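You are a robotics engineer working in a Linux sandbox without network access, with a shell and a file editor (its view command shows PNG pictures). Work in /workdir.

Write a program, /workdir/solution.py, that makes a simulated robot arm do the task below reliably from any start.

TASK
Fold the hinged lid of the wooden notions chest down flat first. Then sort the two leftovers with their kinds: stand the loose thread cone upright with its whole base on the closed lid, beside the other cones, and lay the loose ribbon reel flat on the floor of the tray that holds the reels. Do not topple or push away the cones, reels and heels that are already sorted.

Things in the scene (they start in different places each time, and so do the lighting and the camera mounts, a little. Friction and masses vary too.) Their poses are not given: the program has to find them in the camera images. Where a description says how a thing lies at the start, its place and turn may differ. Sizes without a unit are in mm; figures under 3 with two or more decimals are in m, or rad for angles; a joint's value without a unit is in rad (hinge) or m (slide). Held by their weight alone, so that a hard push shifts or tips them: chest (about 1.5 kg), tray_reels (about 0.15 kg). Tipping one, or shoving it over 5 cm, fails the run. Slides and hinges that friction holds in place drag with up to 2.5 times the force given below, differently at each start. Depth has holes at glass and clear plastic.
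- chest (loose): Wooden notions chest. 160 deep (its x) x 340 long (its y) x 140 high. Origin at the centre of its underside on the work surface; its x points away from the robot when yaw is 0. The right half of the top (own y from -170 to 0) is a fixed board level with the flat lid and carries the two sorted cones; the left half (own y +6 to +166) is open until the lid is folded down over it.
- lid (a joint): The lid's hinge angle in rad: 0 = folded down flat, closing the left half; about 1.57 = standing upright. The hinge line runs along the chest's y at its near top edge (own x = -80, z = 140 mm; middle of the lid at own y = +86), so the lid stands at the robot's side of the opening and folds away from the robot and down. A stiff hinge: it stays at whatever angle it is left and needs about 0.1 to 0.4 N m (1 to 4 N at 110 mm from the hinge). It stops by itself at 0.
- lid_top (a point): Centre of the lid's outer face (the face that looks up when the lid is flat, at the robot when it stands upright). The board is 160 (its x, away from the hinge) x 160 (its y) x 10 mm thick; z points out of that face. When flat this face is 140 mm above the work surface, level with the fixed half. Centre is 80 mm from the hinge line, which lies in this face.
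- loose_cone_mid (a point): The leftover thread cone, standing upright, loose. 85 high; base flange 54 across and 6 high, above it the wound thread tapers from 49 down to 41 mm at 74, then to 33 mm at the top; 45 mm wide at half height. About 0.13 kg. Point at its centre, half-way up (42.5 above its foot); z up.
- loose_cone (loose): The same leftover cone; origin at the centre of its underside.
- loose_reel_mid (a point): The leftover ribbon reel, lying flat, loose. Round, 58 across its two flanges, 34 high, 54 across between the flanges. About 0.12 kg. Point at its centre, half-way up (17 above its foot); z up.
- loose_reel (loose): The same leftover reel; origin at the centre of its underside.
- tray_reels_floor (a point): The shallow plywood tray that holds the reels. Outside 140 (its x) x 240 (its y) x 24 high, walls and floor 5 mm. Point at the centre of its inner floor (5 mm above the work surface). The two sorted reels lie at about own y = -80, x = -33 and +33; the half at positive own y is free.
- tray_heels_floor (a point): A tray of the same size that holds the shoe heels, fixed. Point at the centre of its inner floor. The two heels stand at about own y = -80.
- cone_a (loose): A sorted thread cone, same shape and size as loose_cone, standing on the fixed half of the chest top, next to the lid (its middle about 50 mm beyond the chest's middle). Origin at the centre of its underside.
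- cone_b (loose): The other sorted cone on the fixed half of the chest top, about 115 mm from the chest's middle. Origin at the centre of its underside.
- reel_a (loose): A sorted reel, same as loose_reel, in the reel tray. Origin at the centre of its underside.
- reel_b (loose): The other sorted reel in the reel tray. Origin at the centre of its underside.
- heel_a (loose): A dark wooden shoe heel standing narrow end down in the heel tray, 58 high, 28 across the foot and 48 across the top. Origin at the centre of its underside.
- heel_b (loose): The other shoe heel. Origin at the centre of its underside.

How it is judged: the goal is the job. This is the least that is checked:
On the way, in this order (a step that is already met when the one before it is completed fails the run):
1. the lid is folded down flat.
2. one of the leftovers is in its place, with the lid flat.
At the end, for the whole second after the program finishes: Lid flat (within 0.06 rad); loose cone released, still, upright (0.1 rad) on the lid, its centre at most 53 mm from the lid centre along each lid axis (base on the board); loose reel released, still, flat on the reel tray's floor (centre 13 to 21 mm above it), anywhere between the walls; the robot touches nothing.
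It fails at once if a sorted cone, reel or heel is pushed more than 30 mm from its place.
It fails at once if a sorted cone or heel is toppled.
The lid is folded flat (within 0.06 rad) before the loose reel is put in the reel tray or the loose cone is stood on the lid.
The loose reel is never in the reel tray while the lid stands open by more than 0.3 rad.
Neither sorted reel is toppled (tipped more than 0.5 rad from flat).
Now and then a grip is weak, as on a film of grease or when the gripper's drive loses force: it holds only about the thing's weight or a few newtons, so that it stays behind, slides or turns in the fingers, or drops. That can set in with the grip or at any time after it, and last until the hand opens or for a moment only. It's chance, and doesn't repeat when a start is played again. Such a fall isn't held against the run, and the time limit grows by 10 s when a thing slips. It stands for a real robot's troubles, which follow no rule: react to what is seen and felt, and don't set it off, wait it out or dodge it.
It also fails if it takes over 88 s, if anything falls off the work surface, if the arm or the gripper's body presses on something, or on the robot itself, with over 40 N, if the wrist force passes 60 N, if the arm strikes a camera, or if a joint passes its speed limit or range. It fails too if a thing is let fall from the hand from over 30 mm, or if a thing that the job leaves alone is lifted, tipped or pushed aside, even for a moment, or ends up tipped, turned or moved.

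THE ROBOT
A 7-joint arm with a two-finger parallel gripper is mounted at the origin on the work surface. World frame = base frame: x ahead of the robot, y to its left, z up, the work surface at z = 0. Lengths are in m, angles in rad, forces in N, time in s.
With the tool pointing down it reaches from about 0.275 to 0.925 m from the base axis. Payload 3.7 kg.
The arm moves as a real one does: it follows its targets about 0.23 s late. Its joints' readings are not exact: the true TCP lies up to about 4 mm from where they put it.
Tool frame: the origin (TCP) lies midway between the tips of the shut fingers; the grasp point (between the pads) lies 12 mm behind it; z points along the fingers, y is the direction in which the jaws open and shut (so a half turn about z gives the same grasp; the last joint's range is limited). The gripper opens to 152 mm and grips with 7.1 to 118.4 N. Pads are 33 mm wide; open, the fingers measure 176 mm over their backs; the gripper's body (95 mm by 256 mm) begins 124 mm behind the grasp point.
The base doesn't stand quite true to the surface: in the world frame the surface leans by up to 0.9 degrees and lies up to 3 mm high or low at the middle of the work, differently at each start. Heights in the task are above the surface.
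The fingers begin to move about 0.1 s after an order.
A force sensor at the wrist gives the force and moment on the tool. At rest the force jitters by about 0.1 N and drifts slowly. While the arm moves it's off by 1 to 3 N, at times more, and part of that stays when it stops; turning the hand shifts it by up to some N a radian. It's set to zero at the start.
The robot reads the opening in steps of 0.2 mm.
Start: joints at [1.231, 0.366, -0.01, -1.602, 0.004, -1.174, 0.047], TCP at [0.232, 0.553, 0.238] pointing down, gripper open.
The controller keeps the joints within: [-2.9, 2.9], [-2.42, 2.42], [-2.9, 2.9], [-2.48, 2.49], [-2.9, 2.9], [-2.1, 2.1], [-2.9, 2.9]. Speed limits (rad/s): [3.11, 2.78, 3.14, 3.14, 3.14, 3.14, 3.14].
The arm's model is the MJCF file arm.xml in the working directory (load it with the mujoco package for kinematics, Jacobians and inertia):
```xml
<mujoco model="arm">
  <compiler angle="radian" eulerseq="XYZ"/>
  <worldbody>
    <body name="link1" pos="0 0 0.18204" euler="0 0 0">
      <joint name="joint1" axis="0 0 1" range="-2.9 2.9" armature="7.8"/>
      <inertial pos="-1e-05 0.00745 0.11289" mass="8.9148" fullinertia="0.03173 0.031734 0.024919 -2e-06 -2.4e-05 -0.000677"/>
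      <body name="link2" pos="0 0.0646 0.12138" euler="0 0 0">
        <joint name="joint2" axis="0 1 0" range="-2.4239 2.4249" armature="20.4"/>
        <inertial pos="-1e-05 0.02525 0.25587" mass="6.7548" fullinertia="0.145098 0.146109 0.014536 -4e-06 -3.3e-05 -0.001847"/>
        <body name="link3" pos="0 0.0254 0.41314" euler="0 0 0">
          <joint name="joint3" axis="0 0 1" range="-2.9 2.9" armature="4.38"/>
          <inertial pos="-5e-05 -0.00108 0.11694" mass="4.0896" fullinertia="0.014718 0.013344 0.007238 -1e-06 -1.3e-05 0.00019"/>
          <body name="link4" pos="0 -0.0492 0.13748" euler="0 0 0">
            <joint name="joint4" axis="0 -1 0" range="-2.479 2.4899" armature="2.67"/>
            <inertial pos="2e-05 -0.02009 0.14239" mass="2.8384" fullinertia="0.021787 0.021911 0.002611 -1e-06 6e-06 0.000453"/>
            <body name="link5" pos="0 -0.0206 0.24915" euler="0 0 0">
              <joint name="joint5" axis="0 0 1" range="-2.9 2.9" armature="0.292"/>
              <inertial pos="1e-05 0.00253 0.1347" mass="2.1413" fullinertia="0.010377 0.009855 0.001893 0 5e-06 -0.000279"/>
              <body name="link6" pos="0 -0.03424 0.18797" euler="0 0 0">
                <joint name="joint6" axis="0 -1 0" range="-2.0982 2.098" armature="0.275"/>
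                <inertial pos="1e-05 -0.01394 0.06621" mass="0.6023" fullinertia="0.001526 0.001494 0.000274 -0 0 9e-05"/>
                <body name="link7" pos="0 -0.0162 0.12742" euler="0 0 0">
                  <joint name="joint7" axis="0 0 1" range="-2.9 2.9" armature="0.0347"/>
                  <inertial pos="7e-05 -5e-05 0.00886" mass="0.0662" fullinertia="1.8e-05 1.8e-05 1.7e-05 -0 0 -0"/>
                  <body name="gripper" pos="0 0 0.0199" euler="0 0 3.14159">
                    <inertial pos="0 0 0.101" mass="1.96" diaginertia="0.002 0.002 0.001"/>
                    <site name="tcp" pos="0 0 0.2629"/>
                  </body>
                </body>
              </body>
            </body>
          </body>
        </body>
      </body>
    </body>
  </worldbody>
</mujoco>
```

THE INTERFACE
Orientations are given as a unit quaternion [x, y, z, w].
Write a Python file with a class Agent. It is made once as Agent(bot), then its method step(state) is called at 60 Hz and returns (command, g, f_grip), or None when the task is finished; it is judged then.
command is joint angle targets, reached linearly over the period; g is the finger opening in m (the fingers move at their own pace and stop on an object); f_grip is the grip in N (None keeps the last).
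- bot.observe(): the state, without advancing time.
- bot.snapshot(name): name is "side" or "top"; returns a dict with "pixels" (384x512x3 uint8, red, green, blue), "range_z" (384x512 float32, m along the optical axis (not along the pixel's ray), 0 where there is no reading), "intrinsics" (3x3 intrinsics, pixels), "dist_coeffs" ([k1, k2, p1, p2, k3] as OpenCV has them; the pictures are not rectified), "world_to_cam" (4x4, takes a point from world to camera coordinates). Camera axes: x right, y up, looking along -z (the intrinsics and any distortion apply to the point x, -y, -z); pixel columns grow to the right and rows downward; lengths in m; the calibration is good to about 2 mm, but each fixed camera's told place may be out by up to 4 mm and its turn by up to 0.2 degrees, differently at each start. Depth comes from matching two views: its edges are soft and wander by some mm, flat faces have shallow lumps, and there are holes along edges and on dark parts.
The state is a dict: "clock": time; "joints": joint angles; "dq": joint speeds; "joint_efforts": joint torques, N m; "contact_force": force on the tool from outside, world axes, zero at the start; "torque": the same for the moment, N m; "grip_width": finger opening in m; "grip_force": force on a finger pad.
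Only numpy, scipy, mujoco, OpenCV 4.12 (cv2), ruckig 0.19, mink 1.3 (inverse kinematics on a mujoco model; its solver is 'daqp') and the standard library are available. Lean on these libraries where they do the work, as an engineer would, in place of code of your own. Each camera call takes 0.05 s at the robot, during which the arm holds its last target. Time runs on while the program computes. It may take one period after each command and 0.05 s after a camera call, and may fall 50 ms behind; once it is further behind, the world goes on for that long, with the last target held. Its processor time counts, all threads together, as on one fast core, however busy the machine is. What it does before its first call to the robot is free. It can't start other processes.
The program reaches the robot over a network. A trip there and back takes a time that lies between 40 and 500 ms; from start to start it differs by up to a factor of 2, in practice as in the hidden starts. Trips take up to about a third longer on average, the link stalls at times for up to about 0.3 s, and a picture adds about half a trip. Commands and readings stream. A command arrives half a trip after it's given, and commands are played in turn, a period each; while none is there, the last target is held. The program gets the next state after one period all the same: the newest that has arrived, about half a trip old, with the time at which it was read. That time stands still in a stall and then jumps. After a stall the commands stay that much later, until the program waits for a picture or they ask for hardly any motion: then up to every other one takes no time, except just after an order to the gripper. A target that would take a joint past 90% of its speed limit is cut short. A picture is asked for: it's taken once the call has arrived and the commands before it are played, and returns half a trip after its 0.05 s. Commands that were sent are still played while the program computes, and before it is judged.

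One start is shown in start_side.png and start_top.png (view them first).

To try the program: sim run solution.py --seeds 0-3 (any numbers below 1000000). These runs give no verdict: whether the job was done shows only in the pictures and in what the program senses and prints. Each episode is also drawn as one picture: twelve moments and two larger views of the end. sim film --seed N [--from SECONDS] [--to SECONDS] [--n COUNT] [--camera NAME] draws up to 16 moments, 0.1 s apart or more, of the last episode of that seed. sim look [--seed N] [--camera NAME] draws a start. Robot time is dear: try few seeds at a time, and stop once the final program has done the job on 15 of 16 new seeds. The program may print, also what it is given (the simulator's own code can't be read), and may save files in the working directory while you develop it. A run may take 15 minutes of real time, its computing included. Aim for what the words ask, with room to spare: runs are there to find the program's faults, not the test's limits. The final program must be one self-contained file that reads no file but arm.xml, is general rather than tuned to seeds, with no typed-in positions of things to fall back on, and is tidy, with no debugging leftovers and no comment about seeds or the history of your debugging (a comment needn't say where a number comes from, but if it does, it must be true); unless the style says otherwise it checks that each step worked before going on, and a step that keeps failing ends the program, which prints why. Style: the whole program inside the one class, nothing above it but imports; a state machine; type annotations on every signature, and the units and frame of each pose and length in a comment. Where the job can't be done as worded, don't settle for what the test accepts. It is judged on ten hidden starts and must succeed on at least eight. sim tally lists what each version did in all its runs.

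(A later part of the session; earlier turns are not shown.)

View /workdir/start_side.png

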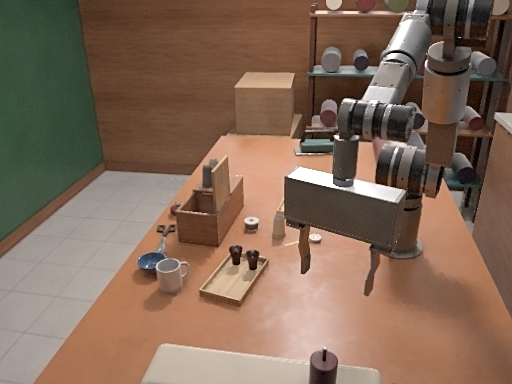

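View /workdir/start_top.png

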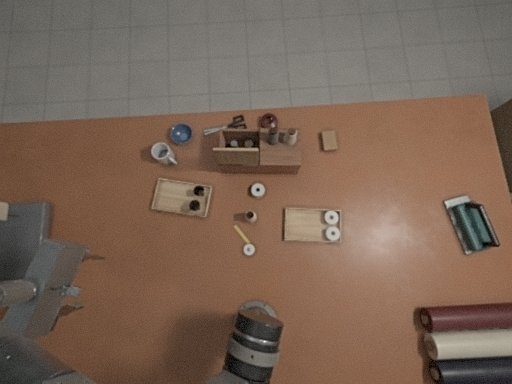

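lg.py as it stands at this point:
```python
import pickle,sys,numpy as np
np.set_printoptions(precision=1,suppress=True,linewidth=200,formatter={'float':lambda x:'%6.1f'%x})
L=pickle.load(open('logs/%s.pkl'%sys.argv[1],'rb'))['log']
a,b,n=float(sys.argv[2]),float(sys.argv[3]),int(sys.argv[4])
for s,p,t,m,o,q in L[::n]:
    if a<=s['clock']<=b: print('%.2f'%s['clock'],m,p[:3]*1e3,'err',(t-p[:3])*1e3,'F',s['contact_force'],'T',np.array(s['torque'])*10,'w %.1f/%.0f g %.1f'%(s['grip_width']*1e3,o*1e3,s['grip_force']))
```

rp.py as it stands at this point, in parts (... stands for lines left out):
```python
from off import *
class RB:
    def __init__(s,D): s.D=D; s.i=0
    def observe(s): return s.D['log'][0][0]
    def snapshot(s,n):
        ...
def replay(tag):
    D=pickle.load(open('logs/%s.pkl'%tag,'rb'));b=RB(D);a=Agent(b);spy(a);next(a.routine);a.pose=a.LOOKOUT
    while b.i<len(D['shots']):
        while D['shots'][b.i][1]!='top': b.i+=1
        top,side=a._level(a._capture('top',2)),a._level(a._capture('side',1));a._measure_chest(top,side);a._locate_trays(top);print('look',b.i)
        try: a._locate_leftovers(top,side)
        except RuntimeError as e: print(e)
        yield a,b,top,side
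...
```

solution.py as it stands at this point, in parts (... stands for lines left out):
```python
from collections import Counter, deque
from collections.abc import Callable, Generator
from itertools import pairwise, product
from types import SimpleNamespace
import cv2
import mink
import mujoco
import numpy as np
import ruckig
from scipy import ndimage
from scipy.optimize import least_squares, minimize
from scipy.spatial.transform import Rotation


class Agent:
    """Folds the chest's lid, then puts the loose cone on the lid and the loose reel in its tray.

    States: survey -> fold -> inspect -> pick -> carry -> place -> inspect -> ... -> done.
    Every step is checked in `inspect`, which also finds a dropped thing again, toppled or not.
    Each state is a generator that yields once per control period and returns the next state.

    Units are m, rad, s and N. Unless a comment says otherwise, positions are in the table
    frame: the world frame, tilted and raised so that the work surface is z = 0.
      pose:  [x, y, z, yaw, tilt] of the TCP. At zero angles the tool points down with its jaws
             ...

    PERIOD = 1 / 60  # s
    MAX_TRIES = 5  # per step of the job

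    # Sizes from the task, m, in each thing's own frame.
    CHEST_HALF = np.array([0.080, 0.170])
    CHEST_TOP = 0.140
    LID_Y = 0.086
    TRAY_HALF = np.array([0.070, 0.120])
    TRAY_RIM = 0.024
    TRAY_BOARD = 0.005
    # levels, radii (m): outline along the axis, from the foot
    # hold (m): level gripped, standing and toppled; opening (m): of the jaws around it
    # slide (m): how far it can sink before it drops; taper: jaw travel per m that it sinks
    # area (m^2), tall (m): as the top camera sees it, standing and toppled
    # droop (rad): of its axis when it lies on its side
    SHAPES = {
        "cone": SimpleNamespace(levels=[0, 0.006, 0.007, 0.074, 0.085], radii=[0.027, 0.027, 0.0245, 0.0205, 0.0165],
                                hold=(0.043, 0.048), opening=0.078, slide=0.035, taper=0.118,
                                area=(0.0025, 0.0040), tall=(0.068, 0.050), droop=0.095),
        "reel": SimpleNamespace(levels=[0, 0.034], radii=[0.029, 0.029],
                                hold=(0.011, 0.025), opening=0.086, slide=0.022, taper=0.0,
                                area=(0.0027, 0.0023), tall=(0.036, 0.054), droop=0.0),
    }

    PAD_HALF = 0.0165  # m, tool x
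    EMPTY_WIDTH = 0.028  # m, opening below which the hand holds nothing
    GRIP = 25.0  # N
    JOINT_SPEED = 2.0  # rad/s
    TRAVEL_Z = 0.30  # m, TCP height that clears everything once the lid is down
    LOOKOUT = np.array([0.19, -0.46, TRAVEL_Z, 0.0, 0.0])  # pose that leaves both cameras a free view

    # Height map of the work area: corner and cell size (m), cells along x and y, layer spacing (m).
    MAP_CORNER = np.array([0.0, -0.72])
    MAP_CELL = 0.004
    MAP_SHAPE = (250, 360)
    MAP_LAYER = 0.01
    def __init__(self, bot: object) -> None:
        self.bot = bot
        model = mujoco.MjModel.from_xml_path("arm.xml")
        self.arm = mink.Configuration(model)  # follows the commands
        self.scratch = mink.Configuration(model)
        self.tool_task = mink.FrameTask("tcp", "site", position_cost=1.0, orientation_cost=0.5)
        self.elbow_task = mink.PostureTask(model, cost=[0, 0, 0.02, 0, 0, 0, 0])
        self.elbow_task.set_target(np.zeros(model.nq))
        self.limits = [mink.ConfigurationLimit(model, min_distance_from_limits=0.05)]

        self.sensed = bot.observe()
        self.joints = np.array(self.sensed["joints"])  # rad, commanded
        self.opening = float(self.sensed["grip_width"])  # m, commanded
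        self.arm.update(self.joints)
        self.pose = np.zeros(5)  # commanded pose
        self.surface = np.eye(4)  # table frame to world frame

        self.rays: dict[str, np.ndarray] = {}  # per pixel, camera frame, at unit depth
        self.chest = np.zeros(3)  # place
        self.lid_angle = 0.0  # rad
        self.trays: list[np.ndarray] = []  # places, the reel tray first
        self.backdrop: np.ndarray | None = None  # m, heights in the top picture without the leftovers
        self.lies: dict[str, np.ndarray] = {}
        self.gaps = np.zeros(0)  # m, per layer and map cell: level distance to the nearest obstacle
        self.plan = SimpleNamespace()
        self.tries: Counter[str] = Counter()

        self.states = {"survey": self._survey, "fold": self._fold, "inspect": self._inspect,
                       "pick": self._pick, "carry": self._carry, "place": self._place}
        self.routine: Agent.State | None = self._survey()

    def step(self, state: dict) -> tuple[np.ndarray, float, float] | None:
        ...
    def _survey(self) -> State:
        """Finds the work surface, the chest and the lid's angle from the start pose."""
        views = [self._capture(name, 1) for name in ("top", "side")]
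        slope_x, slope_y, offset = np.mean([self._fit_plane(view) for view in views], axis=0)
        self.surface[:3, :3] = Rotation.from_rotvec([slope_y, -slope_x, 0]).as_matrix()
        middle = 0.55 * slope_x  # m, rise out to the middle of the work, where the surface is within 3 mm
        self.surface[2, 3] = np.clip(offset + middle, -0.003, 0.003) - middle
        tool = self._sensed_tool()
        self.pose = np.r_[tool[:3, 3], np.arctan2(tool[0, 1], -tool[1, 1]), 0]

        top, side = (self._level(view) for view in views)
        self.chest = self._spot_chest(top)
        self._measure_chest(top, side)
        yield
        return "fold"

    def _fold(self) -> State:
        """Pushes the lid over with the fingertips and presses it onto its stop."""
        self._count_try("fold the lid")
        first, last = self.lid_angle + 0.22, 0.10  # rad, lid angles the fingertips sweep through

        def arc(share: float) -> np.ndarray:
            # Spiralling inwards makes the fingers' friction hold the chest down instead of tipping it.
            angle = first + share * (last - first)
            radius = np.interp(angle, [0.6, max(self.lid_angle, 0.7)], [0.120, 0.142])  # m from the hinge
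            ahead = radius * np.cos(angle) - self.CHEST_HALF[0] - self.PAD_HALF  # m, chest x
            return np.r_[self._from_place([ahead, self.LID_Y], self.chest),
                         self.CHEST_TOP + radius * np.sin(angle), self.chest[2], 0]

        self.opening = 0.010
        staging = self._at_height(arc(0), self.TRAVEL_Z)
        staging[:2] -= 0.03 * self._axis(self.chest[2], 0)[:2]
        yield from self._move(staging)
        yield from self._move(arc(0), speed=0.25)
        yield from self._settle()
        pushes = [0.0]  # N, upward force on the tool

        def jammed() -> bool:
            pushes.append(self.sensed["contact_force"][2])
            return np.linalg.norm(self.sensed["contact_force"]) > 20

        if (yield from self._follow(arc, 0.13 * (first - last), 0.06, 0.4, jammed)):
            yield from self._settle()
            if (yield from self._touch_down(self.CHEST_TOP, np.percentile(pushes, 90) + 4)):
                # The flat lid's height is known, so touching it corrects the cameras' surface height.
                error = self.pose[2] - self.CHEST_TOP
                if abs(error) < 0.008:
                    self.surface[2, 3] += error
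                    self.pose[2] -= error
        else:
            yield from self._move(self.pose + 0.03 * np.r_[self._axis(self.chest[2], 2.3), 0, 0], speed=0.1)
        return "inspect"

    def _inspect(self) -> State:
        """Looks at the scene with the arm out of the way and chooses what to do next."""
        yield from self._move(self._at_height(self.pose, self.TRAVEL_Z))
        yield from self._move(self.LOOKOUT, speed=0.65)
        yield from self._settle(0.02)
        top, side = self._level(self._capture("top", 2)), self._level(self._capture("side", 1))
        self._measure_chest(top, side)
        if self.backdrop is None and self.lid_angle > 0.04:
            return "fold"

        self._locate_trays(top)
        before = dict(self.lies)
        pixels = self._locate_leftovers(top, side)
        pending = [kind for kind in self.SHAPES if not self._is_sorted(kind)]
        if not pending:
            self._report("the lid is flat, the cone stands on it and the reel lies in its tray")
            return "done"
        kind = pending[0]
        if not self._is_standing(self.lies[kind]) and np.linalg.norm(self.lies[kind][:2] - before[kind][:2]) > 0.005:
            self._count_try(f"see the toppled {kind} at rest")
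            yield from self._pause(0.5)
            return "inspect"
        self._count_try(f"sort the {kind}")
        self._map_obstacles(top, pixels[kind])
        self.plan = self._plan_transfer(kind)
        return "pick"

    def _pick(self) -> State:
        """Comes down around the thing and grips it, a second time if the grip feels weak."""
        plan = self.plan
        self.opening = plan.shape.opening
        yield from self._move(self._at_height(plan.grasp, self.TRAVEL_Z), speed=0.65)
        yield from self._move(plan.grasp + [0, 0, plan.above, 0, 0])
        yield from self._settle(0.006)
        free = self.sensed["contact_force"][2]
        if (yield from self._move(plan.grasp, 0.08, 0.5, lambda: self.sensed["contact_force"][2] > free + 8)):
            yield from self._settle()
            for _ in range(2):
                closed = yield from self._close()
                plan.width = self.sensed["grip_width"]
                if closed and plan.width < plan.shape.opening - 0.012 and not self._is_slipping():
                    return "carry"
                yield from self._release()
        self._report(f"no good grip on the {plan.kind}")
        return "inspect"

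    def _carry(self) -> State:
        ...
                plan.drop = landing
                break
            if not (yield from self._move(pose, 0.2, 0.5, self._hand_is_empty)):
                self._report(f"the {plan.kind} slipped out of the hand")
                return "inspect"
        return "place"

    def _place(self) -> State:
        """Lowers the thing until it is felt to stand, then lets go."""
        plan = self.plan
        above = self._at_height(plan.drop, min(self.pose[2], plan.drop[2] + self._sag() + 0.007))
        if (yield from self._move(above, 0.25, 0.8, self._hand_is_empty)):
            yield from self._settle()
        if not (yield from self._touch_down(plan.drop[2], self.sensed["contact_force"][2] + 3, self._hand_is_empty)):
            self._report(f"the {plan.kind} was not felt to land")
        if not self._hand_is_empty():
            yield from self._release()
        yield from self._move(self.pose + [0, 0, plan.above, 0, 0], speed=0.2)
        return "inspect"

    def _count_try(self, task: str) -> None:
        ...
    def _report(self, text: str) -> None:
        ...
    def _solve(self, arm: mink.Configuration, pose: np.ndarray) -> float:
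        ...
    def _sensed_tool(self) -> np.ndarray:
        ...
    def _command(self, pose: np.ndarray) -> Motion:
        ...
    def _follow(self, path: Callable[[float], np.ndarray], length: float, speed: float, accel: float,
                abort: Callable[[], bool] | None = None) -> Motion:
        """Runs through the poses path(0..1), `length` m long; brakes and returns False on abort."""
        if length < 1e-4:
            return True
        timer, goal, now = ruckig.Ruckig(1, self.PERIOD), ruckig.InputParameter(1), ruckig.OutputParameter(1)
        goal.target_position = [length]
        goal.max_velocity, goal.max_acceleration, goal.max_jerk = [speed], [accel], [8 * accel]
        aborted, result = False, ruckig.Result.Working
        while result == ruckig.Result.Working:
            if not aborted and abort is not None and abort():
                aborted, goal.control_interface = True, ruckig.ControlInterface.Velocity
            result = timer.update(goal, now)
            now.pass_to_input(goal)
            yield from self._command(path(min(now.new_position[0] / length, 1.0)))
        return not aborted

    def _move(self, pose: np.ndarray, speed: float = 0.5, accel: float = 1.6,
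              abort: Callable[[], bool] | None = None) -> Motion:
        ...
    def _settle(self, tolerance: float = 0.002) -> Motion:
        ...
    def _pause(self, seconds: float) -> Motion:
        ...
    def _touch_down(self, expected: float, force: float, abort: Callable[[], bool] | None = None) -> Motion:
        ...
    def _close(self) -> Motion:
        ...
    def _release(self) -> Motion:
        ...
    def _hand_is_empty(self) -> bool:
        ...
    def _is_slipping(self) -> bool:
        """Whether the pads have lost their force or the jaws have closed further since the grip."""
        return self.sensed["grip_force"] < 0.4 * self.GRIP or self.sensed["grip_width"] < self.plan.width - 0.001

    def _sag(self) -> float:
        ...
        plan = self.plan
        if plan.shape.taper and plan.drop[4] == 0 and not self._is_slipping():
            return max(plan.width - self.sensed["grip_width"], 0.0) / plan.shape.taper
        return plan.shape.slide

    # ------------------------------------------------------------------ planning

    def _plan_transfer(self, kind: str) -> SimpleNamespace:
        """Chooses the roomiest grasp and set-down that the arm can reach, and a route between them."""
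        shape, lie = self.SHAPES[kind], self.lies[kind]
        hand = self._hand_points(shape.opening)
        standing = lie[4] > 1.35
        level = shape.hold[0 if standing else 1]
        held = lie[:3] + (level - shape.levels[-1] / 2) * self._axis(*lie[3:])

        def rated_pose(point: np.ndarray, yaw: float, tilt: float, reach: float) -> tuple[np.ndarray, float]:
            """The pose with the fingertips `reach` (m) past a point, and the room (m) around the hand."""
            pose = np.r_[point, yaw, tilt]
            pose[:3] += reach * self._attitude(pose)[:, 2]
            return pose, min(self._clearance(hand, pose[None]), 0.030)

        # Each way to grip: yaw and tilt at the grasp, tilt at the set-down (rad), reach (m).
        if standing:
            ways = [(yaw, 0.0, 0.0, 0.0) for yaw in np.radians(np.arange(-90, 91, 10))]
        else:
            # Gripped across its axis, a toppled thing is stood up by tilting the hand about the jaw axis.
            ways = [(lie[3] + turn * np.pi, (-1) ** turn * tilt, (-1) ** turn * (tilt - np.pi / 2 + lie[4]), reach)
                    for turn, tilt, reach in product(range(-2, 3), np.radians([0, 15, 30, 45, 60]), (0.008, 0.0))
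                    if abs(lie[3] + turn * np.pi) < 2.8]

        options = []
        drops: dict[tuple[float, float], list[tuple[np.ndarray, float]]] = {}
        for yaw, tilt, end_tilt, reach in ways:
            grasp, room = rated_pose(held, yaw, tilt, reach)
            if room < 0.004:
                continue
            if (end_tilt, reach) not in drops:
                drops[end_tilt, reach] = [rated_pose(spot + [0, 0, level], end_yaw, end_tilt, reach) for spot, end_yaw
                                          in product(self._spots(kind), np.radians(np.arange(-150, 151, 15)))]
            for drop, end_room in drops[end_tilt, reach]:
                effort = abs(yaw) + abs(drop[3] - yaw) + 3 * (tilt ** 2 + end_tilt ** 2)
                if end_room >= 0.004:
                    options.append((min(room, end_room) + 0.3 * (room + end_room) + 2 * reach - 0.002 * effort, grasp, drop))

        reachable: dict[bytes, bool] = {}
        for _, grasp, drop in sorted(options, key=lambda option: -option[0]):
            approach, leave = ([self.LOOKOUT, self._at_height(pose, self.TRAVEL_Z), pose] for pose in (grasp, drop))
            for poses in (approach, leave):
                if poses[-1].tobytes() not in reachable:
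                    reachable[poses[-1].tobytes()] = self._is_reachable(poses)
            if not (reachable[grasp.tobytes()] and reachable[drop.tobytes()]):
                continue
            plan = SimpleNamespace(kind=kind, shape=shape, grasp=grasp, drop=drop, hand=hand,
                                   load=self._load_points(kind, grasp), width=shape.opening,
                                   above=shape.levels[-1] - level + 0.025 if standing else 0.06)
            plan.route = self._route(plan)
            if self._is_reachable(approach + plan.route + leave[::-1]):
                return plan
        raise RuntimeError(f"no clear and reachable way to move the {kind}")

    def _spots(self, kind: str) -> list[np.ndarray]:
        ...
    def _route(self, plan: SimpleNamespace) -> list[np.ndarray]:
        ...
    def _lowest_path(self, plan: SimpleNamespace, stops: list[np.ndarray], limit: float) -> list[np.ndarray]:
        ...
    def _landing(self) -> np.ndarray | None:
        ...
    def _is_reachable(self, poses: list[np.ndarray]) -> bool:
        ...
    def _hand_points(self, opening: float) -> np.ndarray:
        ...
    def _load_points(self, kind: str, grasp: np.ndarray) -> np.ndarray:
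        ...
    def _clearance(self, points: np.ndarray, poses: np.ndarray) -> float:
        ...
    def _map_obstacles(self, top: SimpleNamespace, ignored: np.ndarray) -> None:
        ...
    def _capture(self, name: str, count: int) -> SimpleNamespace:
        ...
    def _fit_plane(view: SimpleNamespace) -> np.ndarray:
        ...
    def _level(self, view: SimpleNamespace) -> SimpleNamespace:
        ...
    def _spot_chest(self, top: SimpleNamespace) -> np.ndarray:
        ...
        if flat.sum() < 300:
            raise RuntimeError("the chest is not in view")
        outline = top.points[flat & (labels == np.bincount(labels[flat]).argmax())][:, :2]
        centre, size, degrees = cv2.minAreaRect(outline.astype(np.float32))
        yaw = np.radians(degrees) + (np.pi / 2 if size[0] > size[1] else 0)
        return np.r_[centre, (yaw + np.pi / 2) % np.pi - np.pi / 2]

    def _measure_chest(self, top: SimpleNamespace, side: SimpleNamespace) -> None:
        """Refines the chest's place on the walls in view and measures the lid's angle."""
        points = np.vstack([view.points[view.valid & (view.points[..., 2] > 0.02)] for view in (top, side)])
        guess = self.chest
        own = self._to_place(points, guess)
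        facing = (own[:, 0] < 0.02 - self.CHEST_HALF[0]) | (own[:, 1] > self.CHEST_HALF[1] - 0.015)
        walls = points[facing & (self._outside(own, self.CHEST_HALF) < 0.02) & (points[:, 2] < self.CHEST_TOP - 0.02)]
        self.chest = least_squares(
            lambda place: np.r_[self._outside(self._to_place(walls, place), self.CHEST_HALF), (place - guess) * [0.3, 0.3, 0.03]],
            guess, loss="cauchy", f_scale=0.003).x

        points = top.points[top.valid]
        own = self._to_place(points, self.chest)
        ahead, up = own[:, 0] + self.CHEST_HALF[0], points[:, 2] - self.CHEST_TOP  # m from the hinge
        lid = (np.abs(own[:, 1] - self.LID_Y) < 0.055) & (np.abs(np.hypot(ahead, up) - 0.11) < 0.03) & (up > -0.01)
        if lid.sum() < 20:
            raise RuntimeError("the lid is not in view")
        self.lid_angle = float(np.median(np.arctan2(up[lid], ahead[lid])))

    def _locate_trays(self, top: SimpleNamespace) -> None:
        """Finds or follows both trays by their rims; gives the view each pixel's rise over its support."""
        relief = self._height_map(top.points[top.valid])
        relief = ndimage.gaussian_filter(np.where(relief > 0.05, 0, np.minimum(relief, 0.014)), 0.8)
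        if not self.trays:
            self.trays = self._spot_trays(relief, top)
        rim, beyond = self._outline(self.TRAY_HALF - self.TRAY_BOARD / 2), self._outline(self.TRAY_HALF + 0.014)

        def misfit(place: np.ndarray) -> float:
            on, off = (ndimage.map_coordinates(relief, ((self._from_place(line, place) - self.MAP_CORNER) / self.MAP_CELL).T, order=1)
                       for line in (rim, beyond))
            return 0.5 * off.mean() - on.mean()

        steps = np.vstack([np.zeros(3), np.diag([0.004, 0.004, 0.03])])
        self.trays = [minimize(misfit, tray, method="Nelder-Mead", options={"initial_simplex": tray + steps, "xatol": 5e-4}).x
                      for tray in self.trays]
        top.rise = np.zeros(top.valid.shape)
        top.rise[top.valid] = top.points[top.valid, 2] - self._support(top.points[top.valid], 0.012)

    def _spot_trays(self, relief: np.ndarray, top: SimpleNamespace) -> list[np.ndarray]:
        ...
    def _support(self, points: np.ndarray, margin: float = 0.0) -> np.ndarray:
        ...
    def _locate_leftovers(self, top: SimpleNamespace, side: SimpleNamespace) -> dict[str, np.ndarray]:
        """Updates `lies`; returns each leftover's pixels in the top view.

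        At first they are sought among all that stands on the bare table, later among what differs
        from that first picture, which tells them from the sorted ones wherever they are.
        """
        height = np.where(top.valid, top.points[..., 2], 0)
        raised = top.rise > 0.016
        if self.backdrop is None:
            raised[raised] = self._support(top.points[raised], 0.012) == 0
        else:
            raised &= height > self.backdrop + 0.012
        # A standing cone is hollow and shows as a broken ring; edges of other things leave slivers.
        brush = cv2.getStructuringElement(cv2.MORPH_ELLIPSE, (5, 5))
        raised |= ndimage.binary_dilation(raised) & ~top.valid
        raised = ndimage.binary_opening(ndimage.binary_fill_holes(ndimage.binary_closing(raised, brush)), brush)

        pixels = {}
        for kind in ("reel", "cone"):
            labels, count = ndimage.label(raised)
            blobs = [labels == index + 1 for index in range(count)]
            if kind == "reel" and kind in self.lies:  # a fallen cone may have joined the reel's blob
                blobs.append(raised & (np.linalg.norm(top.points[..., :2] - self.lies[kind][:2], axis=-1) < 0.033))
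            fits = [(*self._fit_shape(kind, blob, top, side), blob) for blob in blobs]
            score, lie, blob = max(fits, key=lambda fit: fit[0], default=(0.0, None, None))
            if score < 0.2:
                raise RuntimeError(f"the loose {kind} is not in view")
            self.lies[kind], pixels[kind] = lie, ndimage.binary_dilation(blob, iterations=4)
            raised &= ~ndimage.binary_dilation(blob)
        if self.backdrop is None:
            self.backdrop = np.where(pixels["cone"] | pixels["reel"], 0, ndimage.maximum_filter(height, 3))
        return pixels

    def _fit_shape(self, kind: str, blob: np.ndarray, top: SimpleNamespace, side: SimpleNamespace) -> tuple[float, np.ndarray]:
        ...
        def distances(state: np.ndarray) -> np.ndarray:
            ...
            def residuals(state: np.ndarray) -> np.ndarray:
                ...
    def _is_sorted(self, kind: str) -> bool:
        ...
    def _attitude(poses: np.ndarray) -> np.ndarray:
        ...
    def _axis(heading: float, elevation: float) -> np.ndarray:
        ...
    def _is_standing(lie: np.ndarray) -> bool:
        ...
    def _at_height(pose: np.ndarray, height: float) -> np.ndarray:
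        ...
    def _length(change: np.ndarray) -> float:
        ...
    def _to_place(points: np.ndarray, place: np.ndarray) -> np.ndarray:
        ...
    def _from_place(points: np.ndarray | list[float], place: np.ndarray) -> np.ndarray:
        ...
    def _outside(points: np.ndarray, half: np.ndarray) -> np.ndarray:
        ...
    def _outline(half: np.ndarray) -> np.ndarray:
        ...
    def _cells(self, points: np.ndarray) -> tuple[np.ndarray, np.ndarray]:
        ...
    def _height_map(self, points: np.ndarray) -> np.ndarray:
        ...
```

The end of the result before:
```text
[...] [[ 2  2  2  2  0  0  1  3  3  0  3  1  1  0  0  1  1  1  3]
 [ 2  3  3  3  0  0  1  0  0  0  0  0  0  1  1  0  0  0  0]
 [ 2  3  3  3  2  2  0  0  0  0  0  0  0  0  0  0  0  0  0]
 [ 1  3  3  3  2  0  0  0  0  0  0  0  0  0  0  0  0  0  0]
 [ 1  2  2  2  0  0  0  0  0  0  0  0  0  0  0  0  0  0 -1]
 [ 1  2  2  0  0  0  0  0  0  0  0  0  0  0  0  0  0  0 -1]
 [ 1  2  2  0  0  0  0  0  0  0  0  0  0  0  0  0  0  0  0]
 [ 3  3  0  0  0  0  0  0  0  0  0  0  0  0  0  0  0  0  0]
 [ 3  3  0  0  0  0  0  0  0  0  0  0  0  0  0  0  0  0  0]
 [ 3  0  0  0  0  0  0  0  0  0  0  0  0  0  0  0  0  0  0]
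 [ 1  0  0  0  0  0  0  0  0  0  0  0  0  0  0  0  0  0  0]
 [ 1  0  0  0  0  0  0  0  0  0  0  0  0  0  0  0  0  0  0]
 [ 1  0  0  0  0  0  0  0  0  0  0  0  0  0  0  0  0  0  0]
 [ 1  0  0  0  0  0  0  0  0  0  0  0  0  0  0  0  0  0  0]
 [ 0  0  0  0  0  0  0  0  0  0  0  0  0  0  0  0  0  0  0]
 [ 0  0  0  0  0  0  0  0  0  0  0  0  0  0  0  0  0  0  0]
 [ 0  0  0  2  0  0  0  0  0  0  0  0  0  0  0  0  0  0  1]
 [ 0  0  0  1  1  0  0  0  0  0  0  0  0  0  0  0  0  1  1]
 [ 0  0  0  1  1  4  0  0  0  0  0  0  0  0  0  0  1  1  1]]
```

```bash
cd /workdir; python - <<'E'
s=open('solution.py').read()
def rep(a,b):
    global s
    assert s.count(a)==1,a
    s=s.replace(a,b)
def between(a,b,new):
    global s
    i=s.index(a);j=s.index(b,i);s=s[:i]+new+s[j:]
between("    def _fold(","    def _inspect",'''    def _fold(self) -> State:
        """Pushes the lid over and presses it onto its stop, checking early that the chest stays put."""
        self._count_try("fold the lid")
        angles = [self.lid_angle + 0.22, max(self.lid_angle - 0.13, 0.10), 0.10]  # rad: start, check, end
        pushes = [0.0]  # N, upward force on the tool while the lid is low

        def jammed() -> bool:
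            if self.pose[2] < self.CHEST_TOP + 0.05:
                pushes.append(self.sensed["contact_force"][2])
            return bool(np.linalg.norm(self.sensed["contact_force"]) > 35)

        def sweep(start: float, end: float, speed: float) -> Agent.Motion:
            return self._follow(lambda share: self._push_pose(start + share * (end - start)),
                                self.LID_LENGTH * (start - end), speed, 0.4, jammed)

        def corner_seen() -> np.ndarray:
            """The chest's corner (x, y in m) at the lid's end, from the side camera."""
            return self._from_place(self.CHEST_HALF * [-1, 1], self._fit_chest([self._level(self._capture("side", 1))]))

        self.opening = 0.004
        back = -0.03 * np.r_[self._axis(self.chest[2], 0), 0, 0]
        yield from self._move(self._at_height(self._push_pose(angles[0]) + back, self.TRAVEL_Z))
        yield from self._move(self._push_pose(angles[0]), speed=0.25)
        yield from self._settle()
        corner = corner_seen()
        going = yield from sweep(angles[0], angles[1], 0.045)
        yield from self._settle()
        if np.linalg.norm(corner_seen() - corner) > 0.010:
            self._report("the chest slid instead of the lid turning, leaning on it harder")
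            self.lean = min(self.lean + 0.12, 0.60)
            going = False
        if not (going and (yield from sweep(angles[1], angles[2], 0.07))):
            yield from self._move(self.pose + back + [0, 0, 0.03, 0, 0], speed=0.15)
            return "inspect"

        yield from self._settle()
        if (yield from self._touch_down(self.CHEST_TOP, np.percentile(pushes, 90) + 4)):
            # The flat lid's height is known, so touching it corrects the cameras' surface height.
            error = self.pose[2] - self.CHEST_TOP
            if abs(error) < 0.009:
                self.surface[2, 3] += error
                self.pose[2] -= error
        return "inspect"

''')
rep('''    def _plan_transfer(''','''    def _push_pose(self, angle: float) -> np.ndarray:
        """The pose at which the shut fingers hold the lid at `angle` (rad).

        A stiff hinge takes more force than the chest's own friction can bear. So the fingers lean
        over the lid's top edge and slide down it as they push, which presses the chest onto the
        table, and they start next to the chest's middle, where the push does not turn it.
        """
        tilt = (self.lean - max(self.lid_angle - np.pi / 2, 0)) * np.clip((angle - 0.6) / 0.5, 0, 1)
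        overlap = np.interp(self.lid_angle - angle, [-0.22, 0, 0.4, 1.1], [0.012, 0.017, 0.033, 0.045])  # m past the edge
        slope = max(tilt, np.pi / 2 - angle)  # rad from upright of the finger or the lid, whichever is slid along
        ahead, up = (self.LID_LENGTH * np.array([np.cos(angle), np.sin(angle)])
                     - overlap * np.array([np.sin(slope), np.cos(slope)])
                     - self.PAD_HALF * np.array([np.cos(tilt), -np.sin(tilt)]))  # m, TCP from the hinge
        along = np.interp(angle, [0.2, 0.8], [0.055, 0.032])  # m, chest y
        return np.r_[self._from_place([ahead - self.CHEST_HALF[0], along], self.chest),
                     self.CHEST_TOP + up, self.chest[2], tilt]

    def _plan_transfer(''')
rep("    LID_Y = 0.086\n","    LID_Y = 0.086\n    LID_LENGTH = 0.160\n")
rep("        self.lid_angle = 0.0  # rad\n","        self.lid_angle = 0.0  # rad\n        self.lean = 0.38  # rad, of the fingers over the upright lid\n")
rep("GRIP = 25.0  # N","GRIP = 16.0  # N, low enough for a thing to give way in the pads if it lands early")
rep("< 0.4 * self.GRIP","< 0.7 * self.GRIP")
rep("""        self._measure_chest(top, side)
        yield
""","""        self.chest = self._fit_chest([top, side])
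        self.lid_angle = self._measure_lid(top)
        yield
""")
rep("""        self._measure_chest(top, side)
        if self.backdrop is None and self.lid_angle > 0.04:
            return "fold"
""","""        self.chest = self._fit_chest([top, side])
        if self.backdrop is None:
            self.lid_angle = self._measure_lid(top)
            if self.lid_angle > 0.035:
                return "fold"
""")
rep("""        pixels = self._locate_leftovers(top, side)
""","""        pixels = self._locate_leftovers(top, side)
        missing = [kind for kind in self.SHAPES if kind not in pixels]
        if missing:
            self._count_try(f"find the loose {missing[0]}")
            return "inspect"
""")
between("    def _measure_chest","    def _locate_trays",'''    def _fit_chest(self, views: list[SimpleNamespace]) -> np.ndarray:
        """The chest's place, refined on the two walls that face the cameras."""
        points = np.vstack([view.points[view.valid & (view.points[..., 2] > 0.02)] for view in views])
        own = self._to_place(points, self.chest)
        facing = (own[:, 0] < 0.025 - self.CHEST_HALF[0]) | (own[:, 1] > self.CHEST_HALF[1] - 0.015)
        walls = points[facing & (self._outside(own, self.CHEST_HALF) < 0.02) & (points[:, 2] < self.CHEST_TOP - 0.02)]

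        def residuals(place: np.ndarray) -> np.ndarray:
            return np.r_[self._outside(self._to_place(walls, place), self.CHEST_HALF), (place - self.chest) * [0.3, 0.3, 0.03]]

        return least_squares(residuals, self.chest, loss="cauchy", f_scale=0.003).x

    def _measure_lid(self, top: SimpleNamespace) -> float:
        """The lid's angle (rad)."""
        points = top.points[top.valid]
        own = self._to_place(points, self.chest)
        ahead, up = own[:, 0] + self.CHEST_HALF[0], points[:, 2] - self.CHEST_TOP  # m from the hinge
        lid = (np.abs(own[:, 1] - self.LID_Y) < 0.055) & (np.abs(np.hypot(ahead, up) - 0.11) < 0.03) & (up > -0.01)
        if lid.sum() < 20:
            raise RuntimeError("the lid is not in view")
        return float(np.median(np.arctan2(up[lid], ahead[lid])))

''')
between("        # A standing cone is hollow","            if kind == \"reel\" and kind in self.lies",'''        # Edges of other things leave slivers; a standing cone is hollow and shows as a broken ring.
        raised |= ndimage.binary_dilation(raised) & ~top.valid
        raised = ndimage.binary_closing(raised, cv2.getStructuringElement(cv2.MORPH_ELLIPSE, (5, 5)))
        raised = ndimage.binary_opening(ndimage.binary_fill_holes(raised), np.ones((3, 3)))

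        pixels = {}
        for kind in ("reel", "cone"):
            outlines, _ = cv2.findContours(np.uint8(raised), cv2.RETR_EXTERNAL, cv2.CHAIN_APPROX_SIMPLE)
            blobs = [cv2.fillConvexPoly(np.zeros(raised.shape, np.uint8), cv2.convexHull(outline), 1) > 0 for outline in outlines]
''')
rep("""            if score < 0.2:
                raise RuntimeError(f"the loose {kind} is not in view")
            self.lies[kind], pixels[kind] = lie, ndimage.binary_dilation(blob, iterations=4)
            raised &= ~ndimage.binary_dilation(blob)
        if self.backdrop is None:
""","""            if score > 0.15:
                self.lies[kind], pixels[kind] = lie, ndimage.binary_dilation(blob, iterations=4)
                raised &= ~ndimage.binary_dilation(blob)
        if self.backdrop is None and len(pixels) == len(self.SHAPES):
""")
rep("returns each leftover's pixels in the top view.","returns the pixels in the top view of each leftover that is found.")
between("    def _pick(","    def _place(",'''    def _approach(self) -> State:
        """Comes down with the open jaws around the thing."""
        plan = self.plan
        self.opening = plan.shape.opening
        yield from self._move(self._at_height(plan.grasp, self.TRAVEL_Z), speed=0.65)
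        yield from self._move(plan.grasp + [0, 0, plan.above, 0, 0])
        yield from self._settle(0.006)
        free = self.sensed["contact_force"][2]
        if (yield from self._move(plan.grasp, 0.08, 0.5, lambda: self.sensed["contact_force"][2] > free + 8)):
            return "grip"
        self._report(f"the hand met something on its way to the {plan.kind}")
        return "inspect"

    def _grip(self) -> State:
        """Shuts the jaws and checks that they hold something of the right size."""
        plan = self.plan
        yield from self._settle()
        closed = yield from self._close()
        plan.width = self.sensed["grip_width"]
        if closed and plan.width < plan.shape.opening - 0.012:
            return "carry"
        self._report(f"no grip on the {plan.kind}")
        yield from self._release()
        return "inspect"

    def _carry(self) -> State:
        """Takes the thing along its route; if it slips, sets it down on the way for a new grip."""
        plan = self.plan
        for pose in plan.route:
            if (yield from self._move(pose, 0.35, 1.0, self._is_slipping)):
                continue
            if self._length(self.pose - plan.grasp) < 0.004:
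                self._report(f"the grip on the {plan.kind} is weak, gripping again")
                self._count_try(f"sort the {plan.kind}")
                yield from self._release()
                yield from self._move(plan.grasp, speed=0.05)
                return "grip"
            landing = self._landing()
            if landing is not None and not self._hand_is_empty():
                self._report(f"the {plan.kind} is slipping, setting it down")
                plan.drop = landing
                break
            if not (yield from self._move(pose, 0.2, 0.5, self._hand_is_empty)):
                self._report(f"the {plan.kind} slipped out of the hand")
                return "inspect"
        return "place"

''')
rep('return "pick"','return "approach"')
rep('''"pick": self._pick, "carry"''','''"approach": self._approach, "grip": self._grip, "carry"''')
rep("inspect -> pick -> carry -> place -> inspect -> ... -> done.","inspect -> approach -> grip -> carry -> place -> inspect -> ... -> done.")
rep("""        if length < 1e-4:
            return True
""","""        if length < 1e-4:
            return True
""")
open('solution.py','w').write(s)
E
sed -i 's/a._measure_chest(top,side)/a.chest=a._fit_chest([top,side])/' off.py rp.py; sed -i 's/_pick/_approach/' inject.py
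python rp.py 66.5235 | grep -v '^ *\[';OMP_NUM_THREADS=1 python off.py | grep '^      '
cat >> devtail.py <<'E'
    def _fit_chest(self,v):
        r=super()._fit_chest(v)
        if len(v)==1: print('   side corner',(self._from_place(self.CHEST_HALF*[-1,1],r)*1e3).round(1),'lid0 %.2f'%self.lid_angle,self.chest.round(3))
        return r
E
cat > short.py <<'E'

L2=Agent
class Agent(L2):
    def _approach(self):
        yield
        return 'done'
E
cat solution.py devtail.py short.py > inj.py; sim run inj.py --seeds 11-14 | tee o.txt; python lg.py $(grep LOG o.txt | head -1| awk '{print $2}') 3 13 8
```

```text
look 5
      reel 0.62 [ 0.4427 -0.1874  0.017   0.      1.5708] area 2577
      reel 0.05 [ 0.4715 -0.02    0.017   0.      1.5708] area 2297
      cone 0.53 [ 0.471  -0.0172  0.0425  0.      1.5708] area 2297
look 8
      reel 0.73 [ 0.4422 -0.187   0.017   0.      1.5708] area 2688
      reel 0.33 [ 0.5022 -0.0213  0.0331  2.566   0.0271] area 1748
      reel 0.73 [ 0.4424 -0.187   0.017   0.      1.5708] area 2597
      cone 0.45 [ 0.506  -0.0197  0.0425  0.      1.5708] area 1748
      reel 0.05 [ 0.5229 -0.1847  0.017   0.      1.5708] area 2185
      reel 0.66 [0.4931 0.049  0.017  0.     1.5708] area 2597
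      cone 0.52 [ 0.5211 -0.1822  0.0425  0.      1.5708] area 2185
      reel 0.61 [ 0.4608 -0.0165  0.017   0.      1.5708] area 2540
      reel 0.03 [0.5419 0.2181 0.017  0.     1.5708] area 3193
      cone 0.49 [0.5396 0.2182 0.0425 0.     1.5708] area 3193
      cone 0.03 [ 0.8303 -0.1347  0.0425  0.      1.5708] area 5074
      reel 0.63 [ 0.47   -0.1627  0.017   0.      1.5708] area 2558
      reel 0.05 [0.516  0.0155 0.017  0.     1.5708] area 2393
      cone 0.60 [0.5115 0.0193 0.0425 0.     1.5708] area 2393
      reel 0.63 [ 0.5419 -0.1803  0.017   0.      1.5708] area 2726
      reel 0.04 [0.5715 0.1125 0.017  0.     1.5708] area 2365
      cone 0.62 [0.5674 0.114  0.0425 0.     1.5708] area 2365
      reel 0.65 [0.4821 0.0446 0.017  0.     1.5708] area 2466
      reel 0.05 [ 0.5629 -0.0188  0.017   0.      1.5708] area 2712
      cone 0.54 [ 0.5595 -0.0159  0.0425  0.      1.5708] area 2712
      cone 0.03 [ 0.8638 -0.0755  0.0425  0.      1.5708] area 5386
      reel 0.58 [0.5111 0.2117 0.017  0.     1.5708] area 2910
      reel 0.05 [ 0.5323 -0.0469  0.017   0.      1.5708] area 2351
      cone 0.58 [ 0.5284 -0.0449  0.0425  0.      1.5708] area 2351
      reel 0.04 [0.4575 0.0582 0.017  0.     1.5708] area 2246
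      reel 0.61 [ 0.4693 -0.044   0.017   0.      1.5708] area 2775
      cone 0.58 [0.4551 0.0601 0.0425 0.     1.5708] area 2246
      reel 0.71 [ 0.4416 -0.1561  0.017   0.      1.5708] area 2829
      reel 0.07 [0.4388 0.0382 0.017  0.     1.5708] area 2414
      cone 0.48 [0.4384 0.0394 0.0425 0.     1.5708] area 2414
seed 11: ran (16.66 s, 0.19 s of it while the program computed)
  peaks (forces smoothed over 0.04 s; joint_speed as a share of its limit): {'wrist_N': 11.19, 'joint_speed': 0.48}
  printed:
       side corner [610.  160.8] lid0 1.60 [ 0.667 -0.018 -0.138]
       side corner [611.6 161. ] lid0 1.60 [ 0.667 -0.018 -0.138]
       touch True z 0.1395 w 0.0040/0.0000
    14.4 lid -0.002 chest [ 0.6669 -0.0178 -0.1318] tray [0.428 0.465 0.136] {'reel': [0.5118, 0.0735, 0.017, 0.0, 1.5708], 'cone': [0.4993, -0.2022, 0.0425, 0.0, 1.5708]}
       plan cone [ 0.4993 -0.2022  0.043   0.      0.    ] [0.6769 0.0575 0.183  0.     0.    ] [0.133 0.133 0.223 0.223] room 0.052 0.052
    LOG 66.1806
seed 12: ran (15.84 s, 0.2 s of it while the program computed)
  peaks (forces smoothed over 0.04 s; joint_speed as a share of its limit): {'wrist_N': 9.88, 'joint_speed': 0.46}
  printed:
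       side corner [612.6 305.1] lid0 1.59 [ 0.674  0.13  -0.104]
       side corner [615.3 306.1] lid0 1.59 [ 0.674  0.13  -0.104]
       touch True z 0.1411 w 0.0040/0.0000
    13.8 lid -0.008 chest [ 0.6742  0.1289 -0.106 ] tray [ 0.519 -0.43  -0.033] {'reel': [0.5093, -0.0895, 0.017, 0.0, 1.5708], 'cone': [0.5102, 0.0207, 0.0425, 0.0, 1.5708]}
       plan cone [0.5102 0.0207 0.043  0.     0.    ] [0.6822 0.2045 0.183  0.     0.    ] [0.083 0.083 0.223 0.223] room 0.032 0.052
    LOG 66.1591
seed 13: ran (16.12 s, 0.18 s of it while the program computed)
  peaks (forces smoothed over 0.04 s; joint_speed as a share of its limit): {'wrist_N': 15.18, 'joint_speed': 0.45}
  printed:
       side corner [577.2 153.8] lid0 1.47 [ 0.647 -0.022 -0.064]
       side corner [576.2 153.3] lid0 1.47 [ 0.647 -0.022 -0.064]
       touch True z 0.1380 w 0.0040/0.0000
    14.0 lid -0.010 chest [ 0.647  -0.0225 -0.0647] tray [ 0.577 -0.375 -0.051] {'reel': [0.4072, 0.1325, 0.017, 0.0, 1.5708], 'cone': [0.4433, -0.0694, 0.0425, 0.0, 1.5708]}
       plan cone [ 0.4433 -0.0694  0.043   0.      0.    ] [0.6519 0.0533 0.183  0.     0.    ] [0.083 0.083 0.223 0.223] room 0.100 0.042
    LOG 66.5214
seed 14: ran (16.87 s, 0.18 s of it while the program computed)
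  peaks (forces smoothed over 0.04 s; joint_speed as a share of its limit): {'wrist_N': 19.13, 'joint_speed': 0.46}
  printed:
       side corner [474.8 131.7] lid0 1.40 [ 0.567 -0.03   0.104]
       side corner [474.1 131.2] lid0 1.40 [ 0.567 -0.03   0.104]
       touch True z 0.1380 w 0.0040/0.0000
    14.5 lid -0.008 chest [ 0.567  -0.029   0.1108] tray [0.622 0.305 0.013] {'reel': [0.4219, -0.2156, 0.017, 0.0, 1.5708], 'cone': [0.4879, 0.1941, 0.0425, 0.0, 1.5708]}
       plan cone [ 0.4879  0.1941  0.043  -1.2217  0.    ] [ 0.5586  0.0466  0.183  -1.309   0.    ] [0.083 0.083 0.083 0.223 0.223] room 0.029 0.090
    LOG 49.4316
seed 11 drawn, picture: /workdir/pics/film_32_11.png
seed 12 drawn, picture: /workdir/pics/film_32_12.png
seed 13 drawn, picture: /workdir/pics/film_32_13.png
seed 14 drawn, picture: /workdir/pics/film_32_14.png
4 run
3.05 _fold [ 532.7   33.2  289.3] err [  -1.6    0.7   -0.3] F [   0.2    0.3    0.3] T [  -1.2   -7.6    0.0] w 4.0/4 g 0.0
3.40 _fold [ 534.3   33.0  289.5] err [  -1.7    0.4    0.4] F [  -0.3    0.1    0.0] T [  -1.1   -7.3    0.2] w 4.0/4 g 0.0
3.53 _fold [ 539.5   32.2  290.0] err [  -6.8    1.0   -0.1] F [  -0.3   -0.1    0.8] T [  -1.0   -6.7   -0.0] w 4.0/4 g 0.0
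3.67 _fold [ 545.1   31.5  290.3] err [ -11.4    1.7   -0.9] F [  -0.7    0.3    0.4] T [  -0.8   -7.1    0.1] w 4.0/4 g 0.0
3.72 _fold [ 550.7   30.7  290.4] err [ -16.3    2.4   -0.9] F [  -0.8    0.6   -0.2] T [  -1.2   -7.0   -0.2] w 4.0/4 g 0.0
3.72 _fold [ 556.3   29.9  290.2] err [ -21.9    3.2   -0.8] F [  -0.8    0.6   -0.2] T [  -1.2   -7.0   -0.2] w 4.0/4 g 0.0
4.07 _fold [ 561.9   29.1  289.9] err [ -18.0    3.0   -0.2] F [  -0.2   -0.1    0.1] T [  -1.2   -7.6    0.2] w 4.0/4 g 0.0
4.18 _fold [ 567.5   28.3  289.1] err [ -21.8    3.6    1.2] F [  -1.0    0.3   -0.2] T [  -1.1   -6.8    0.1] w 4.0/4 g 0.0
4.33 _fold [ 572.9   27.6  287.7] err [ -22.2    3.9    2.9] F [  -0.2   -0.4   -0.2] T [  -1.1   -7.1    0.2] w 4.0/4 g 0.0
4.47 _fold [ 578.4   26.8  286.0] err [ -22.3    4.1    4.1] F [  -0.1    0.8    0.5] T [  -0.9   -7.5    0.3] w 4.0/4 g 0.0
4.59 _fold [ 583.2   26.1  284.4] err [ -22.0    4.2    5.3] F [  -0.2    0.1    0.5] T [  -1.1   -7.3    0.0] w 4.0/4 g 0.0
4.73 _fold [ 584.3   26.0  284.0] err [ -17.3    3.8    4.8] F [  -0.4    0.3    0.0] T [  -1.2   -7.3    0.0] w 4.0/4 g 0.0
4.86 _fold [ 584.3   26.0  284.0] err [ -12.2    3.3    3.6] F [  -0.1    0.3    0.7] T [  -1.0   -7.2    0.0] w 4.0/4 g 0.0
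5.00 _fold [ 584.3   26.0  284.0] err [  -8.0    2.6    2.6] F [  -4.5    1.5    7.8] T [   4.1    8.3   -1.3] w 4.0/4 g 3.0
5.13 _fold [ 584.3   26.0  284.0] err [  -3.5    1.7    1.3] F [  -3.7    1.7    7.3] T [   2.6    5.7   -0.8] w 4.0/4 g 2.8
5.27 _fold [ 584.3   26.0  284.0] err [  -1.8    1.3    0.7] F [  -2.8    1.2    7.6] T [   2.0    5.8   -0.6] w 4.0/4 g 2.8
5.62 _fold [ 584.4   26.0  283.9] err [  -1.1    1.2    0.7] F [  -3.4    1.3    6.2] T [   1.6    5.3   -0.7] w 4.0/4 g 2.6
5.75 _fold [ 587.9   25.5  282.6] err [  -4.6    1.7    2.0] F [  -3.4    1.1    6.5] T [   1.8    5.4   -0.6] w 4.0/4 g 2.6
5.85 _fold [ 595.8   24.4  279.2] err [ -12.4    2.8    5.4] F [  -3.5    1.0    6.2] T [   1.6    5.2   -0.4] w 4.0/4 g 2.6
6.02 _fold [ 604.1   23.2  275.1] err [ -18.7    3.7    9.2] F [  -3.9    1.0    7.3] T [   1.1    6.6   -0.5] w 4.0/4 g 2.7
6.15 _fold [ 612.2   22.1  270.5] err [ -21.4    4.0   11.8] F [  -3.3    0.8    7.2] T [   0.2    5.2   -0.4] w 4.0/4 g 2.5
6.28 _fold [ 620.0   21.0  265.4] err [ -21.9    4.0   13.2] F [  -3.2    0.4    5.9] T [  -0.1    4.0   -0.2] w 4.0/4 g 2.3
6.42 _fold [ 626.3   20.1  261.4] err [ -20.2    3.7   12.7] F [  -2.6    1.0    4.9] T [  -0.5    3.0   -0.1] w 4.0/4 g 2.1
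6.52 _fold [ 632.5   19.3  257.3] err [ -20.3    3.7   13.1] F [  -2.5    0.7    4.9] T [  -0.7    2.0    0.1] w 4.0/4 g 2.0
6.67 _fold [ 638.1   18.5  252.3] err [ -17.5    3.1   12.5] F [  -2.6    0.7    4.9] T [   0.3    3.7   -0.5] w 4.0/4 g 2.2
6.82 _fold [ 643.5   17.7  247.0] err [ -16.6    2.7   13.7] F [  -1.3    2.2    5.1] T [   0.8    2.0   -0.5] w 4.0/4 g 2.1
6.94 _fold [ 648.5   17.0  241.4] err [ -15.8    2.5   15.5] F [  -2.3    0.7    5.6] T [   1.1    5.6   -0.4] w 4.0/4 g 2.3
7.08 _fold [ 653.3   16.4  235.6] err [ -12.1    1.4   12.1] F [  -1.6    1.7    5.6] T [   2.1    1.3   -0.7] w 4.0/4 g 2.2
7.21 _fold [ 657.7   15.8  229.5] err [ -11.2    0.4   12.5] F [  -1.9    3.8    4.9] T [   9.4    1.4   -2.1] w 4.0/4 g 2.2
7.32 _fold [ 662.0   17.0  223.1] err [ -11.5   -2.6   14.6] F [  -2.9    4.0    4.2] T [  11.3    2.2   -2.1] w 4.0/4 g 2.2
7.48 _fold [ 666.1   18.7  216.6] err [  -9.3   -7.1   13.9] F [  -2.0    3.9    4.5] T [  10.1    0.9   -1.2] w 4.0/4 g 2.2
7.62 _fold [ 669.8   20.5  209.9] err [  -7.9   -9.5   14.7] F [  -1.0    1.8    5.8] T [   2.9   -0.9   -0.2] w 4.0/4 g 2.1
7.72 _fold [ 673.1   22.3  203.4] err [  -7.5  -11.5   16.4] F [  -0.6   -2.0    5.6] T [  -5.6   -0.6    0.3] w 4.0/4 g 2.1
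7.87 _fold [ 676.0   24.1  197.1] err [  -6.5  -12.6   15.7] F [  -2.0   -3.3    5.0] T [  -9.2    2.4    0.1] w 4.0/4 g 2.1
7.99 _fold [ 679.3   25.9  191.0] err [  -6.8  -12.9   15.9] F [  -2.5   -3.0    4.8] T [  -9.8    3.6   -0.3] w 4.0/4 g 2.1
8.13 _fold [ 682.3   27.8  184.9] err [  -6.9  -12.0   15.8] F [  -1.2   -3.8    3.1] T [ -10.2    3.4   -0.4] w 4.0/4 g 2.0
8.28 _fold [ 685.1   29.6  178.7] err [  -7.3   -8.6   18.0] F [  -3.0   -4.2    3.7] T [  -9.2    8.0   -0.7] w 4.0/4 g 2.0
8.42 _fold [ 687.4   31.6  172.3] err [  -6.4   -6.2   22.2] F [  -4.0   -3.3    4.6] T [  -9.8    8.2   -0.8] w 4.0/4 g 2.1
8.55 _fold [ 689.4   33.6  165.8] err [  -4.9   -5.2   21.3] F [  -1.1   -3.8    4.8] T [ -10.4    1.3   -0.8] w 4.0/4 g 2.1
8.68 _fold [ 690.8   34.4  159.2] err [  -4.0   -3.7   19.4] F [  -0.5   -3.1    4.8] T [ -10.2    0.1   -0.5] w 4.0/4 g 2.1
8.82 _fold [ 691.7   34.3  153.4] err [  -3.1   -1.6   17.8] F [  -0.5   -3.6    5.0] T [ -10.2   -0.8   -0.6] w 4.0/4 g 2.1
8.95 _fold [ 691.9   34.2  151.5] err [  -1.9   -0.6   12.8] F [  -0.9   -3.9    4.9] T [ -10.8   -0.7   -0.7] w 4.0/4 g 2.1
9.08 _fold [ 691.9   34.2  151.5] err [  -0.8   -0.1    6.4] F [  -0.4   -3.5    4.4] T [ -10.8   -1.4   -0.4] w 4.0/4 g 2.0
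9.22 _fold [ 691.9   34.2  151.5] err [  -0.2   -0.0    2.1] F [   0.4   -3.9    4.5] T [ -10.7   -2.3   -0.5] w 4.0/4 g 2.0
9.35 _fold [ 691.9   34.2  150.4] err [  -0.1   -0.0    1.7] F [   0.0   -3.3    4.2] T [ -10.8   -1.4   -0.3] w 4.0/4 g 1.9
9.48 _fold [ 691.9   34.2  149.3] err [  -0.0   -0.0    2.5] F [  -0.7   -3.3    4.4] T [ -10.7   -0.1   -0.5] w 4.0/4 g 2.0
9.60 _fold [ 691.9   34.2  148.3] err [   0.0   -0.0    3.0] F [  -0.6   -3.2    4.5] T [ -11.1   -0.5   -0.6] w 4.0/4 g 2.0
9.73 _fold [ 691.9   34.2  147.2] err [   0.1    0.0    3.0] F [  -0.4   -3.0    4.7] T [ -10.9   -1.1   -0.4] w 4.0/4 g 2.0
9.88 _fold [ 691.9   34.2  146.1] err [   0.2    0.0    2.9] F [  -0.6   -3.4    4.9] T [ -10.7   -1.9   -0.4] w 4.0/4 g 2.0
10.02 _fold [ 691.9   34.2  145.1] err [   0.3    0.1    2.9] F [  -0.0   -3.3    4.7] T [ -10.6   -3.0   -0.4] w 4.0/4 g 2.0
10.14 _fold [ 691.9   34.2  144.0] err [   0.4    0.1    3.0] F [   0.8   -3.1    4.9] T [ -10.2   -4.1   -0.4] w 4.0/4 g 2.0
10.28 _fold [ 691.9   34.2  142.9] err [   0.4    0.1    3.1] F [   1.6   -3.3    5.0] T [  -9.7   -5.3   -0.5] w 4.0/4 g 2.0
10.42 _fold [ 691.9   34.2  142.9] err [   0.4    0.1    2.0] F [   1.6   -2.4    4.4] T [  -8.9   -6.4   -0.4] w 4.0/4 g 2.0
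10.55 _fold [ 691.9   34.2  142.4] err [   0.4    0.1    1.5] F [   2.4   -2.5    4.1] T [  -8.6   -7.7   -0.4] w 4.0/4 g 2.0
10.68 _fold [ 691.9   34.2  141.8] err [   0.4    0.2    1.4] F [   2.5   -2.1    4.5] T [  -7.0   -8.4   -0.4] w 4.0/4 g 2.0
10.81 _fold [ 691.9   34.2  141.2] err [   0.4    0.1    1.6] F [   2.7   -1.4    4.0] T [  -4.4   -9.4    0.0] w 4.0/4 g 2.0
10.95 _fold [ 691.9   34.2  140.6] err [   0.4    0.1    1.7] F [   3.0    0.9    4.4] T [   2.8  -10.0    0.3] w 4.0/4 g 2.0
11.08 _fold [ 691.9   34.2  140.0] err [   0.4    0.1    1.8] F [   3.4    0.8    4.3] T [   2.6  -11.2    0.0] w 4.0/4 g 2.0
11.22 _fold [ 691.9   34.2  139.4] err [   0.3    0.1    1.7] F [   3.3    0.5    4.5] T [   1.8  -11.4   -0.0] w 4.0/4 g 2.0
11.35 _fold [ 691.9   34.2  138.8] err [   0.2    0.0    1.7] F [   3.8    0.7    4.4] T [   1.4  -11.5    0.0] w 4.0/4 g 2.0
11.47 _fold [ 691.9   34.2  138.2] err [   0.1    0.1    1.7] F [   3.8    0.5    4.3] T [   1.1  -11.9   -0.0] w 4.0/4 g 2.0
11.60 _fold [ 691.9   34.2  137.6] err [   0.1    0.0    1.8] F [   3.7    0.5    4.1] T [   1.0  -11.5    0.0] w 4.0/4 g 2.0
11.75 _inspect [ 691.9   34.2  140.3] err [   0.1    0.1   -0.8] F [   2.8    0.6   10.1] T [   2.0   -9.2   -0.3] w 4.0/4 g 5.0
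11.88 _inspect [ 691.9   34.2  152.7] err [   0.1    0.0  -13.2] F [   0.5    0.8   11.2] T [   2.1   -3.1   -0.3] w 4.0/4 g 5.5
12.01 _inspect [ 691.9   34.2  192.3] err [   0.1    0.0  -52.8] F [   0.6    1.0   11.3] T [   2.0   -3.0   -0.2] w 4.0/4 g 5.6
12.15 _inspect [ 691.9   34.2  246.5] err [  -0.8    0.0 -107.0] F [   6.5    1.8    5.5] T [   3.1  -15.8   -0.1] w 4.0/4 g 2.3
12.28 _inspect [ 691.9   34.2  286.7] err [  -8.8   -0.5 -133.4] F [  -1.6   -0.3   -2.9] T [   0.2    0.6   -0.1] w 4.0/4 g 0.0
12.41 _inspect [ 691.9   34.2  299.7] err [  -6.4   -0.6 -108.0] F [  -0.5    1.3   -0.1] T [  -0.2   -0.5    0.1] w 4.0/4 g 0.0
12.55 _inspect [ 691.4   33.8  300.0] err [  -3.1   -0.3  -59.0] F [  -1.9   -0.9    3.3] T [  -0.2   -0.6   -0.0] w 4.0/4 g 0.0
12.68 _inspect [ 680.4   22.9  300.0] err [   8.8   10.5  -30.0] F [  -0.6    0.1    1.8] T [   0.1   -0.3    0.1] w 4.0/4 g 0.0
12.81 _inspect [ 649.4   -7.6  300.0] err [  39.7   40.9  -15.6] F [   0.1    0.5    1.2] T [  -0.0   -0.7    0.1] w 4.0/4 g 0.0
12.95 _inspect [ 598.5  -57.8  300.0] err [  88.4   89.8   -5.2] F [   2.3    2.7    1.4] T [   3.0   -3.3    0.1] w 4.0/4 g 0.0
```

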